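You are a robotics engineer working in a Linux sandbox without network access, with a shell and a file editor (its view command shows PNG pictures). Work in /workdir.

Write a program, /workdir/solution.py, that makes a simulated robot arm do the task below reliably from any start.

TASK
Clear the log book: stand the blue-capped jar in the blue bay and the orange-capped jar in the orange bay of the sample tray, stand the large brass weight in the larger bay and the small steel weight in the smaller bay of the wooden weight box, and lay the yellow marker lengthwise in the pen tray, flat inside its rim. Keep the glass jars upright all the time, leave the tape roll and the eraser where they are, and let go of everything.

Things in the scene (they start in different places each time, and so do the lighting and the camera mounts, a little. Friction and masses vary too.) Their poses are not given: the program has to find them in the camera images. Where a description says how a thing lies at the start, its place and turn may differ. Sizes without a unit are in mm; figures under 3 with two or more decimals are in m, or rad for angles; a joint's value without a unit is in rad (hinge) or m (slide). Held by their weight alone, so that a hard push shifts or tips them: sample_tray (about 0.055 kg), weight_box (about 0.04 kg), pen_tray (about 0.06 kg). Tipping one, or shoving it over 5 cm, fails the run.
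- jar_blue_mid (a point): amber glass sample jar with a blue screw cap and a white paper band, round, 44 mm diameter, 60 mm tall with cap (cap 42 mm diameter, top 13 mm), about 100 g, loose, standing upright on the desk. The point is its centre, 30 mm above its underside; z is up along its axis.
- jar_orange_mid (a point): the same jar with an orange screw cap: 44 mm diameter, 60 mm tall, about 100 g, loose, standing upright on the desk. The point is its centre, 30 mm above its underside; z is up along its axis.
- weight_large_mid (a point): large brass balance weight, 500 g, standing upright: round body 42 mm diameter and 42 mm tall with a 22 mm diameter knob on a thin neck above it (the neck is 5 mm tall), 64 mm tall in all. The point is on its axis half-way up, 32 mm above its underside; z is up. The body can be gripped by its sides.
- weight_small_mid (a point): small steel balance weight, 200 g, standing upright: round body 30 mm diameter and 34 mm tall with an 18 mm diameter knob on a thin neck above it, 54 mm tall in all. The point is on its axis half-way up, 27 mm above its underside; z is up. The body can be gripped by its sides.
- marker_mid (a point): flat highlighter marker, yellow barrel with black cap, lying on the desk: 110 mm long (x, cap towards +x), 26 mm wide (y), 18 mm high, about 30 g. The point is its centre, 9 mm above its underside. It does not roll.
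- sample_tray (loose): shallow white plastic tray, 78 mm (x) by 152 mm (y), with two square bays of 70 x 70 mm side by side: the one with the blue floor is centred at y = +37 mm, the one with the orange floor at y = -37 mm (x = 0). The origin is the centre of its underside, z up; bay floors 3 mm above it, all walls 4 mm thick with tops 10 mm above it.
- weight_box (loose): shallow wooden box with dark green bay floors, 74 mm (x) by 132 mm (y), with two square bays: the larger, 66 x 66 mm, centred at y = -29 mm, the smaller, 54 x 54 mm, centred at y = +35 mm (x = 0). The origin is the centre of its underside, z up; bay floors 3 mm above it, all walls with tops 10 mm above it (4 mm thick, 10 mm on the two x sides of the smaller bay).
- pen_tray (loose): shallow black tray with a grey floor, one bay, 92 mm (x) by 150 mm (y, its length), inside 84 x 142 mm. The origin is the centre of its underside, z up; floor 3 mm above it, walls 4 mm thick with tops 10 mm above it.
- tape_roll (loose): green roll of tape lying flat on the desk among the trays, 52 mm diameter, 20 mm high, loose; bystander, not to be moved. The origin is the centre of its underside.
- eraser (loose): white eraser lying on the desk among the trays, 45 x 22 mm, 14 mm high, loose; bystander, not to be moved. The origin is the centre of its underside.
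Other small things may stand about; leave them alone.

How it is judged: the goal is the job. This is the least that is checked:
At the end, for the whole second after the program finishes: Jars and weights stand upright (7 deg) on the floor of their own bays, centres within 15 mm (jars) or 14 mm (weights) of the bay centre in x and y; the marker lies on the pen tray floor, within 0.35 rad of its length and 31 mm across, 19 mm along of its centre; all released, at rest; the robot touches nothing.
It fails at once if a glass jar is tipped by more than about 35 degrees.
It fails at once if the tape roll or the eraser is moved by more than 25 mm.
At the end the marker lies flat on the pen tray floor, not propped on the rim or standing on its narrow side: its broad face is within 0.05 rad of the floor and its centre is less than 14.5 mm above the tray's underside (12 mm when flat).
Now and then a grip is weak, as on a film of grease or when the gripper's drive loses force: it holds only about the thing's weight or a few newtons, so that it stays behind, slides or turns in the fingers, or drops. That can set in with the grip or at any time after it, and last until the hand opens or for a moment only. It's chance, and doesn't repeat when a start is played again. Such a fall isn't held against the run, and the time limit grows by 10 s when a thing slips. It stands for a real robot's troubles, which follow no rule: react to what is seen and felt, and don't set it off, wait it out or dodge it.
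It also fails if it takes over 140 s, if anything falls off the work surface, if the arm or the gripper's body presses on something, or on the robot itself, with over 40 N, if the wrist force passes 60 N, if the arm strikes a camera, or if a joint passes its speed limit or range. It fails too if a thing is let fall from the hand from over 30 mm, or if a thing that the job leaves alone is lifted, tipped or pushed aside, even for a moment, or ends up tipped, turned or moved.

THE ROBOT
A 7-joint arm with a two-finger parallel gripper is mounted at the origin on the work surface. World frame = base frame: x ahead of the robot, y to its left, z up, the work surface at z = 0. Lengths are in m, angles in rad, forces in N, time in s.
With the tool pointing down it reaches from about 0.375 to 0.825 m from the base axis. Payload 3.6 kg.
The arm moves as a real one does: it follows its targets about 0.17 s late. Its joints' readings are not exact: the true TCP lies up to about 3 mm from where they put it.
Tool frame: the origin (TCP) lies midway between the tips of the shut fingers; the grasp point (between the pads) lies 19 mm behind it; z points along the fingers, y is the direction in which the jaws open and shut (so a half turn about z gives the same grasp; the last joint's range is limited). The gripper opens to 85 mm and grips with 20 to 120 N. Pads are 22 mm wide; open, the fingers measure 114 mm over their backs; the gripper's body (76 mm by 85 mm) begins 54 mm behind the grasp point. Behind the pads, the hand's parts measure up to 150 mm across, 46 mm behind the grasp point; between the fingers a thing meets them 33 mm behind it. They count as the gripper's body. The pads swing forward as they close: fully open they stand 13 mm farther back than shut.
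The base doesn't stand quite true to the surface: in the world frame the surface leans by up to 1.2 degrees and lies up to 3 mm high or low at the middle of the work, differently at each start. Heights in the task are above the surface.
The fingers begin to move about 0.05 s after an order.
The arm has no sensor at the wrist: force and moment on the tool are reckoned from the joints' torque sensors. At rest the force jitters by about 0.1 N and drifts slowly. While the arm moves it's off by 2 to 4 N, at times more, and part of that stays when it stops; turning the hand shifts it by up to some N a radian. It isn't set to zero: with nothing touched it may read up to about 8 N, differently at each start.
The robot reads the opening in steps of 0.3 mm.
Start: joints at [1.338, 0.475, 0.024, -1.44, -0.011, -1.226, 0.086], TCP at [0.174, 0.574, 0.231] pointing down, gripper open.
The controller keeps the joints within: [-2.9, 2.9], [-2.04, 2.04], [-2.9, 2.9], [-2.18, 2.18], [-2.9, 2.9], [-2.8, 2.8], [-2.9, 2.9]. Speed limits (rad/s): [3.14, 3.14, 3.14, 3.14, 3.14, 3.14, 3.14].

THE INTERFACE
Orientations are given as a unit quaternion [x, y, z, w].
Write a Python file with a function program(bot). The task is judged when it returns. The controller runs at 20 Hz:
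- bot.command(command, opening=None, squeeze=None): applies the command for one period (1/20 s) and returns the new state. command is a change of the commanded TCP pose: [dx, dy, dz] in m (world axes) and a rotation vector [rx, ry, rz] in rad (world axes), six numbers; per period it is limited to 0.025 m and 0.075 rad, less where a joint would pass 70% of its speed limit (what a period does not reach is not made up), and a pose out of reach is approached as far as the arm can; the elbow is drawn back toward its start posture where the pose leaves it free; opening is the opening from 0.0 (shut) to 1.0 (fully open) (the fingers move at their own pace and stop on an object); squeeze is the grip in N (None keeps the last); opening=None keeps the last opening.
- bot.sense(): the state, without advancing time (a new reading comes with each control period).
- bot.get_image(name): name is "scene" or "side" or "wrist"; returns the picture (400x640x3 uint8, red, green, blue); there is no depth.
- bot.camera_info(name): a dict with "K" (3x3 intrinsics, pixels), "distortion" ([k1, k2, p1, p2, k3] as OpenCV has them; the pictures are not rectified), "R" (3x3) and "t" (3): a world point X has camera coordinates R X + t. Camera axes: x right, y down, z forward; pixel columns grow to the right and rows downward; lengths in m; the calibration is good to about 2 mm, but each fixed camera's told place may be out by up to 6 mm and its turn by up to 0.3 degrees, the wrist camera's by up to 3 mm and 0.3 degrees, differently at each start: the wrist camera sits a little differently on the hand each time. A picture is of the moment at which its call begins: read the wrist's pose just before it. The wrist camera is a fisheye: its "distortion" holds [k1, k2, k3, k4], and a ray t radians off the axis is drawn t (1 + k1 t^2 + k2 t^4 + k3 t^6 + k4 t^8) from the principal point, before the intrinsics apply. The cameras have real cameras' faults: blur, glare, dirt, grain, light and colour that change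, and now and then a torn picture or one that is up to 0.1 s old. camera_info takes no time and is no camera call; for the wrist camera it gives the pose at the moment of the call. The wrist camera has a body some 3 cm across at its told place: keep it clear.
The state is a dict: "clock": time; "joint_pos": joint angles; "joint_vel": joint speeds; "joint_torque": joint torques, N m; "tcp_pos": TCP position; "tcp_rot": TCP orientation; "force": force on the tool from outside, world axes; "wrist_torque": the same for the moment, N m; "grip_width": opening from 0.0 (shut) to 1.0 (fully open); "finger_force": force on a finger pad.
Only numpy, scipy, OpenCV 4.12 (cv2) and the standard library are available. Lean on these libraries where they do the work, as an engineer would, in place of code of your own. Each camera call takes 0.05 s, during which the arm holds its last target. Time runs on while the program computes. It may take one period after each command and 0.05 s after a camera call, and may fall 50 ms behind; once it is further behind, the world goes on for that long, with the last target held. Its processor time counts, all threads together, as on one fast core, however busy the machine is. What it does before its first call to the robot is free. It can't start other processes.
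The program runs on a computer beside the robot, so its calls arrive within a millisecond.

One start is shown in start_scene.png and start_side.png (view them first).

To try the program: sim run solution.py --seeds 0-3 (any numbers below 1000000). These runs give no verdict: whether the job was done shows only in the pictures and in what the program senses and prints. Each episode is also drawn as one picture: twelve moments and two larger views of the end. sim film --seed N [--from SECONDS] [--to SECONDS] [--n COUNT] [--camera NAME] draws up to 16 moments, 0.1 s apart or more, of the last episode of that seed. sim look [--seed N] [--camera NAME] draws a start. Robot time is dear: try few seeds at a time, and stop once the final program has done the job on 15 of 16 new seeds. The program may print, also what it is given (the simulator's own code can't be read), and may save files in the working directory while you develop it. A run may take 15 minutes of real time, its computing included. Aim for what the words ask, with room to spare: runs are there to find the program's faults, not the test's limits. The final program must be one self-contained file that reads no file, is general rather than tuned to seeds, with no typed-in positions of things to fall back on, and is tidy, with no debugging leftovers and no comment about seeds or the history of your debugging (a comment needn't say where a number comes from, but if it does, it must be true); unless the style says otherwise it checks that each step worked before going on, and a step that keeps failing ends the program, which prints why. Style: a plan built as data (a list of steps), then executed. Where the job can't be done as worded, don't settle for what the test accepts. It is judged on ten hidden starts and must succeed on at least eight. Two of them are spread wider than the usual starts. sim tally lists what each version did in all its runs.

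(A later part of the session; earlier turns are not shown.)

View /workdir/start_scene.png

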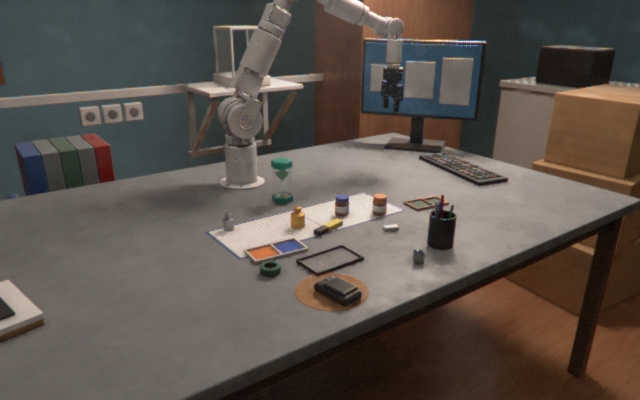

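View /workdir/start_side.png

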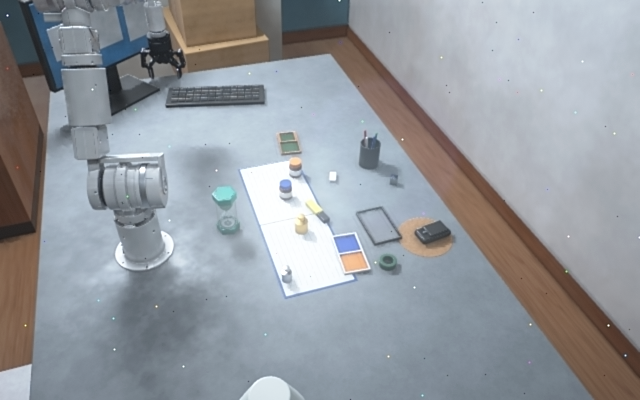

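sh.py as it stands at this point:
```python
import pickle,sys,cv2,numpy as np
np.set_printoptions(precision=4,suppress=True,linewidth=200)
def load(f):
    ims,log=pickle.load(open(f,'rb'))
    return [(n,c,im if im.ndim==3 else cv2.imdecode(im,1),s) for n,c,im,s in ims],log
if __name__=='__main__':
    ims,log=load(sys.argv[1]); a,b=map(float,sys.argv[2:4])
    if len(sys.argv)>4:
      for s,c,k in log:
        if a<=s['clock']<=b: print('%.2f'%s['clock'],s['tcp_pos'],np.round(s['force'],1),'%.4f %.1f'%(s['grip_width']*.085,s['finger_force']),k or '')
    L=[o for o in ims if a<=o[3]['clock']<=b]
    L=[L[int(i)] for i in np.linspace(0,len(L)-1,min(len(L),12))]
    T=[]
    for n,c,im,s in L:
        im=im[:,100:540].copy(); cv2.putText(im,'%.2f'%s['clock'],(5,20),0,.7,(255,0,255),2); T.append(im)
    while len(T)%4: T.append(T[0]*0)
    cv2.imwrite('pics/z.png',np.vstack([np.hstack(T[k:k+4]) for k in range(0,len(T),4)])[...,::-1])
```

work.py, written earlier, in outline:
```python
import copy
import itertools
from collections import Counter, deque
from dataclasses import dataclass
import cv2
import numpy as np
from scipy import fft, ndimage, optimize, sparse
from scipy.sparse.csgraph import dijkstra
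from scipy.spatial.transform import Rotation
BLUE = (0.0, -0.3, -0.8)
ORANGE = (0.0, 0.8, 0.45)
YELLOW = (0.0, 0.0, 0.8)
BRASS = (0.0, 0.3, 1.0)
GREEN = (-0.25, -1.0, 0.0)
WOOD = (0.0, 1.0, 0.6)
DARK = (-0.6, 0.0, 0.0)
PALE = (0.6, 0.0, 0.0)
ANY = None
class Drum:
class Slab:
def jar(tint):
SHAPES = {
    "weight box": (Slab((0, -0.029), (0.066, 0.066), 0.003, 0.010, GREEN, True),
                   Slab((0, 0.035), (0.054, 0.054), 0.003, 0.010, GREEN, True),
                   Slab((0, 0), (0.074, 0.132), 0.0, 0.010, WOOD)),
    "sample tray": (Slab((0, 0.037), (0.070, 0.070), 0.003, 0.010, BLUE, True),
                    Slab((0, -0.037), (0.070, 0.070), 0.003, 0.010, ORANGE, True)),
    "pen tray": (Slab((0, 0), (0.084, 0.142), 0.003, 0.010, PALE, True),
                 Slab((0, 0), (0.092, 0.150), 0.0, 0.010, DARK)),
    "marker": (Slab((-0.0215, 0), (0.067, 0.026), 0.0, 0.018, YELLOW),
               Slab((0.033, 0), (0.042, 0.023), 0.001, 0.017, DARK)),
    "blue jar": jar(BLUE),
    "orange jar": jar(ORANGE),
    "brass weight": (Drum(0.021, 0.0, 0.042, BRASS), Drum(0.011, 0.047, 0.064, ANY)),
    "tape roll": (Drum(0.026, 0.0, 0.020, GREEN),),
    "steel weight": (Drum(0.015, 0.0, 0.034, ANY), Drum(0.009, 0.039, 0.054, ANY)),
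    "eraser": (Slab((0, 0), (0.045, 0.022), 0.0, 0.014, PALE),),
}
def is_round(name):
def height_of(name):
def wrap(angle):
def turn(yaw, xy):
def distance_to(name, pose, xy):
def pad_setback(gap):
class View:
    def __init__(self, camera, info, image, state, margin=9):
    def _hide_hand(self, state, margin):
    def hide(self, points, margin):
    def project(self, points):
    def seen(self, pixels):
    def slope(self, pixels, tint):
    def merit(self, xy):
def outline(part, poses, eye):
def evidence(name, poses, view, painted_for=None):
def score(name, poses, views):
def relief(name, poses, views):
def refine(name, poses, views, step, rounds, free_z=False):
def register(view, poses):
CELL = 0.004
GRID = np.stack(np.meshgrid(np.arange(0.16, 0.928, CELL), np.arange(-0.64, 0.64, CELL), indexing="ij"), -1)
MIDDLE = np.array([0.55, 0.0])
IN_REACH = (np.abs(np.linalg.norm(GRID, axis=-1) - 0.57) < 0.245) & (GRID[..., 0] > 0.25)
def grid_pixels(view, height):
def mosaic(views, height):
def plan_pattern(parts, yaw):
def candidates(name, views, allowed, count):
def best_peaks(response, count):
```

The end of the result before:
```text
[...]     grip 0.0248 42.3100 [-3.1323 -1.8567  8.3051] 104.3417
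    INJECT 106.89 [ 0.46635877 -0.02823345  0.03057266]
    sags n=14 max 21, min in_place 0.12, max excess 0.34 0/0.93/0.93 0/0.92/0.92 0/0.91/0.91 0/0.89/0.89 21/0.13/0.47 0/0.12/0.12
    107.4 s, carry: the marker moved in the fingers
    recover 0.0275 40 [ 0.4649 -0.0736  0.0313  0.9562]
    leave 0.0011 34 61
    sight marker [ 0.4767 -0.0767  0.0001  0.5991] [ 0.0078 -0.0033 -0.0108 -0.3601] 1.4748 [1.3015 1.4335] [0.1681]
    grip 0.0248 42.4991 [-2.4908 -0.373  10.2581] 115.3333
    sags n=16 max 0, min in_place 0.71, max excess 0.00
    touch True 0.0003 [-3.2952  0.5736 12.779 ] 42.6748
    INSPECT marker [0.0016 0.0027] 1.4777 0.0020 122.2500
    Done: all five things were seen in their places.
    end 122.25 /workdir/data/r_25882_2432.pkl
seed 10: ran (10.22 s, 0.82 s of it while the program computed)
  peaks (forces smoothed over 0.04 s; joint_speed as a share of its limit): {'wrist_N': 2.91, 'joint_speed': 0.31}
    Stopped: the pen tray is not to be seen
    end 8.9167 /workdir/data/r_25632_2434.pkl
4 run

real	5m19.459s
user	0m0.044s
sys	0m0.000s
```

```bash
cd /workdir; grep -A12 "^seed 10:" o.txt; grep -E "^seed|tray \[|held" o.txt | grep -v find | head -40; python3 - <<'E'
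from sh import *
ims,lg=load('data/r_25632_2434.pkl')
T=[o[2] for o in [ims[0],ims[3]]+ims[6:12]]
ims,lg=load('data/r_25920_2433.pkl')
c=[cv2.resize(min(ims,key=lambda o:abs(o[3]['clock']-t))[2][150:350,240:400],None,fx=2,fy=2) for t in (97.28,106.1)]
T.append(np.hstack(c))
cv2.imwrite('pics/z.png',np.vstack([np.hstack(T[k:k+3]) for k in (0,3,6)])[...,::-1])
E
```

View /workdir/pics/z.png

```text
seed 10: ran (10.22 s, 0.82 s of it while the program computed)
  peaks (forces smoothed over 0.04 s; joint_speed as a share of its limit): {'wrist_N': 2.91, 'joint_speed': 0.31}
  printed:
    find weight box [ 0.6771 -0.066   0.      0.2032] 1.7132
    find sample tray [0.6462 0.2984 0.     6.08  ] 1.9977
    find pen tray [ 0.2828 -0.5945  0.      1.6824] 0.0391
    Stopped: the pen tray is not to be seen
    end 8.9167 /workdir/data/r_25632_2434.pkl
seed 7 drawn, picture: /workdir/pics/film_23_7.png
seed 8 drawn, picture: /workdir/pics/film_23_8.png
seed 9 drawn, picture: /workdir/pics/film_23_9.png
seed 10 drawn, picture: /workdir/pics/film_23_10.png
4 run
seed 7: ran (140.28 s, 8.03 s of it while the program computed)
    held [ 0.001   0.0004 -0.0161  0.    ] 0.9889
    held [-0.0005 -0.0028 -0.0155  0.    ] 1.2733
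    tray [ 0.0009 -0.0017 -0.0003 -0.0083] 1.5381
    held [-0.0005 -0.0002 -0.019   0.    ] 1.0692
    held [ 0.0031  0.0005 -0.0189 -0.    ] 1.2556
    tray [ 0.0002 -0.0012  0.0001  0.0044] 1.7699
    held [-0.0005  0.0003 -0.0159 -0.    ] 1.1458
    held [ 0.0002 -0.0047 -0.0133  0.    ] 0.6124
    tray [ 0.0017 -0.0002  0.0002 -0.0152] 1.6328
    held [-0.0024 -0.0027 -0.0141 -3.1416] 0.4644
    tray [ 0.0004 -0.0006  0.      0.0083] 1.7165
    held [ 0.0003 -0.0009 -0.0055  3.1416] 1.2169
    tray [ 0.0025  0.0006 -0.0001  0.0323] 0.9910
seed 8: ran (105.22 s, 5.97 s of it while the program computed)
    held [ 0.0002  0.0009 -0.016   0.    ] 1.0411
    held [ 0.0007  0.0002 -0.0158 -0.    ] 1.1737
    tray [-0.0002 -0.0016 -0.      0.0044] 1.7396
    held [ 0.001   0.0005 -0.0139  0.    ] 0.8790
    tray [0.0007 0.001  0.     0.0014] 1.7255
    held [-0.0007  0.0004 -0.0188  0.    ] 0.8281
    held [-0.0007  0.0004 -0.0158 -0.    ] 1.0117
    tray [ 0.0004 -0.0005  0.      0.0014] 1.6166
    held [ 0.0007 -0.0009 -0.0058  3.1416] 1.4385
    tray [ 0.0032 -0.0033  0.     -0.0058] 1.1500
seed 9: ran (123.71 s, 7.36 s of it while the program computed)
    held [ 0.0006  0.0014 -0.014   0.    ] 0.6687
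    held [ 0.0011 -0.0034 -0.0138  0.    ] 0.8705
    tray [-0.001  -0.0004  0.0001  0.0026] 1.8502
    held [-0.0018 -0.0005 -0.019  -0.    ] 0.9439
    held [-0.0012 -0.0037 -0.0192  0.    ] 0.7677
    tray [ 0.0005 -0.0007  0.0001  0.0044] 1.7318
    held [-0.0019  0.0009 -0.0153 -0.    ] 1.3061
    held [-0.0011 -0.0014 -0.0158 -0.    ] 1.0529
    tray [ 0.011   0.0102 -0.0001  0.0555] 0.1327
    held [-0.0004 -0.0024 -0.0056  0.    ] 0.8872
    held [-0.0001 -0.0024 -0.0056  0.    ] 0.9143
    tray [ 0.001  -0.0008 -0.0001  0.0152] 1.2146
seed 10: ran (10.22 s, 0.82 s of it while the program computed)
seed 7 drawn, picture: /workdir/pics/film_23_7.png
```

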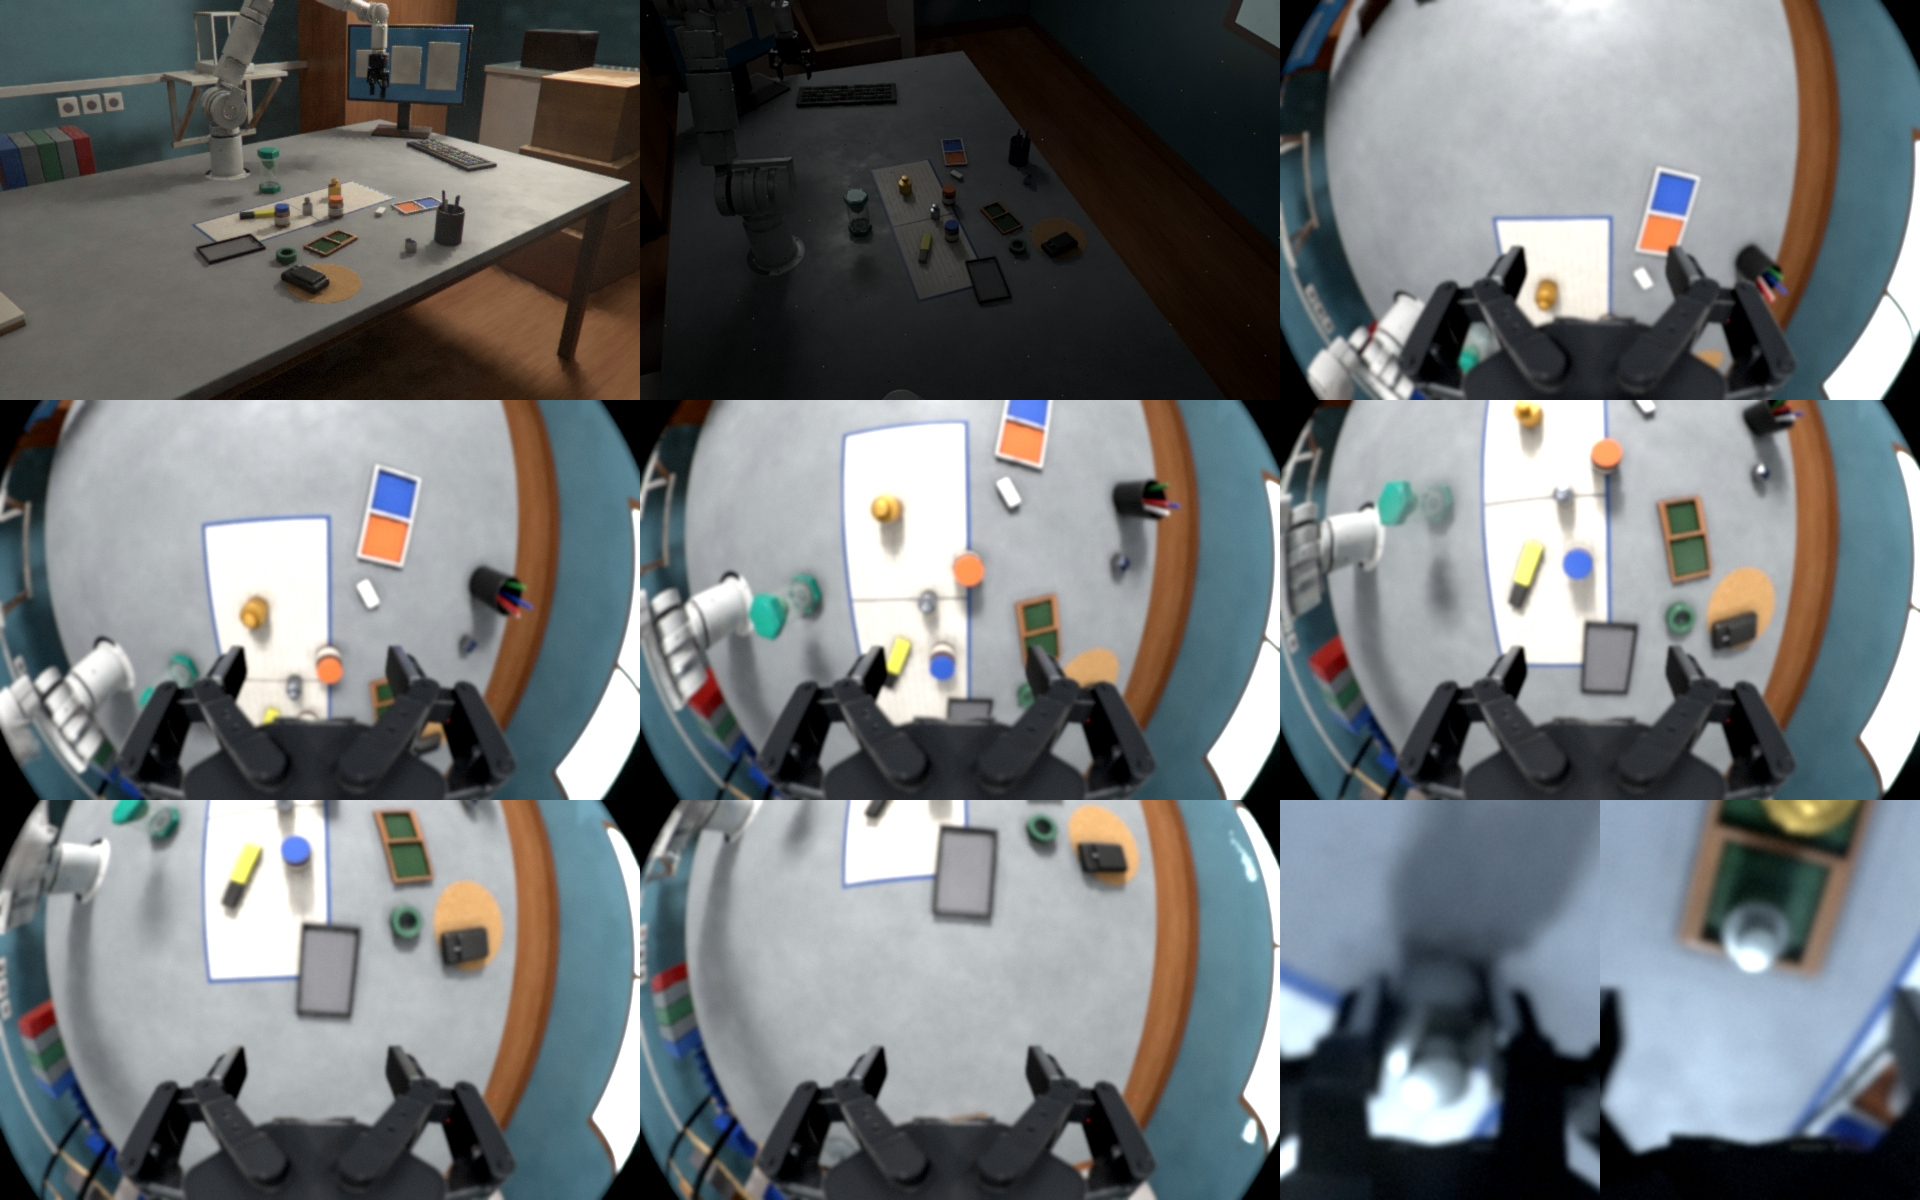

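```bash
cd /workdir; python3 - <<'E'
from work import *
from sh import load
ims,lg=load('data/r_25632_2434.pkl')
wv=[View(*o) for o in ims[6:12]]
c=candidates('pen tray',wv,IN_REACH,20); log(c, refine('pen tray',c,wv,.005,6)[1])
m,seen=mosaic(wv,.01)
ims,lg=load('data/r_25882_2432.pkl')
T=[cv2.cvtColor(cv2.resize(np.uint8(np.clip(m[::-1,::-1,0]*128,0,255)),(640,400)),cv2.COLOR_GRAY2RGB)]
T+=[min(ims,key=lambda o:abs(o[3]['clock']-t))[2] for t in (76.5,77.1,82.1,94.8,98.4)]
cv2.imwrite('pics/z.png',np.vstack([np.hstack(T[k:k+3]) for k in (0,3)])[...,::-1])
E
```

View /workdir/pics/z.png

```text
[[ 0.284  -0.592   0.      1.5708]
 [ 0.308   0.6     0.      1.5708]
 [ 0.34    0.6     0.      1.5708]
 [ 0.288   0.6     0.      1.5708]
 [ 0.304  -0.592   0.      1.5708]
 [ 0.256  -0.564   0.      0.    ]
 [ 0.28   -0.564   0.      0.    ]
 [ 0.3    -0.564   0.      2.244 ]
 [ 0.548  -0.292   0.      0.    ]
 [ 0.252   0.568   0.      0.    ]
 [ 0.34   -0.564   0.      0.    ]
 [ 0.488  -0.592   0.      1.5708]
 [ 0.456  -0.564   0.      0.    ]
 [ 0.516  -0.26    0.      1.5708]
 [ 0.372   0.572   0.      0.    ]
 [ 0.436  -0.256   0.      1.5708]
 [ 0.644   0.292   0.      2.9172]
 [ 0.58   -0.264   0.      1.5708]
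 [ 0.368   0.62    0.      0.6732]
 [ 0.388  -0.228   0.      0.    ]] [0.0395 0.0291 0.0216 0.0324 0.0307 0.028  0.0286 0.0232 0.9162 0.0186 0.0369 0.0381 0.0221 0.5766 0.0309 0.4556 0.8261 0.4746 0.018  0.562 ]
```

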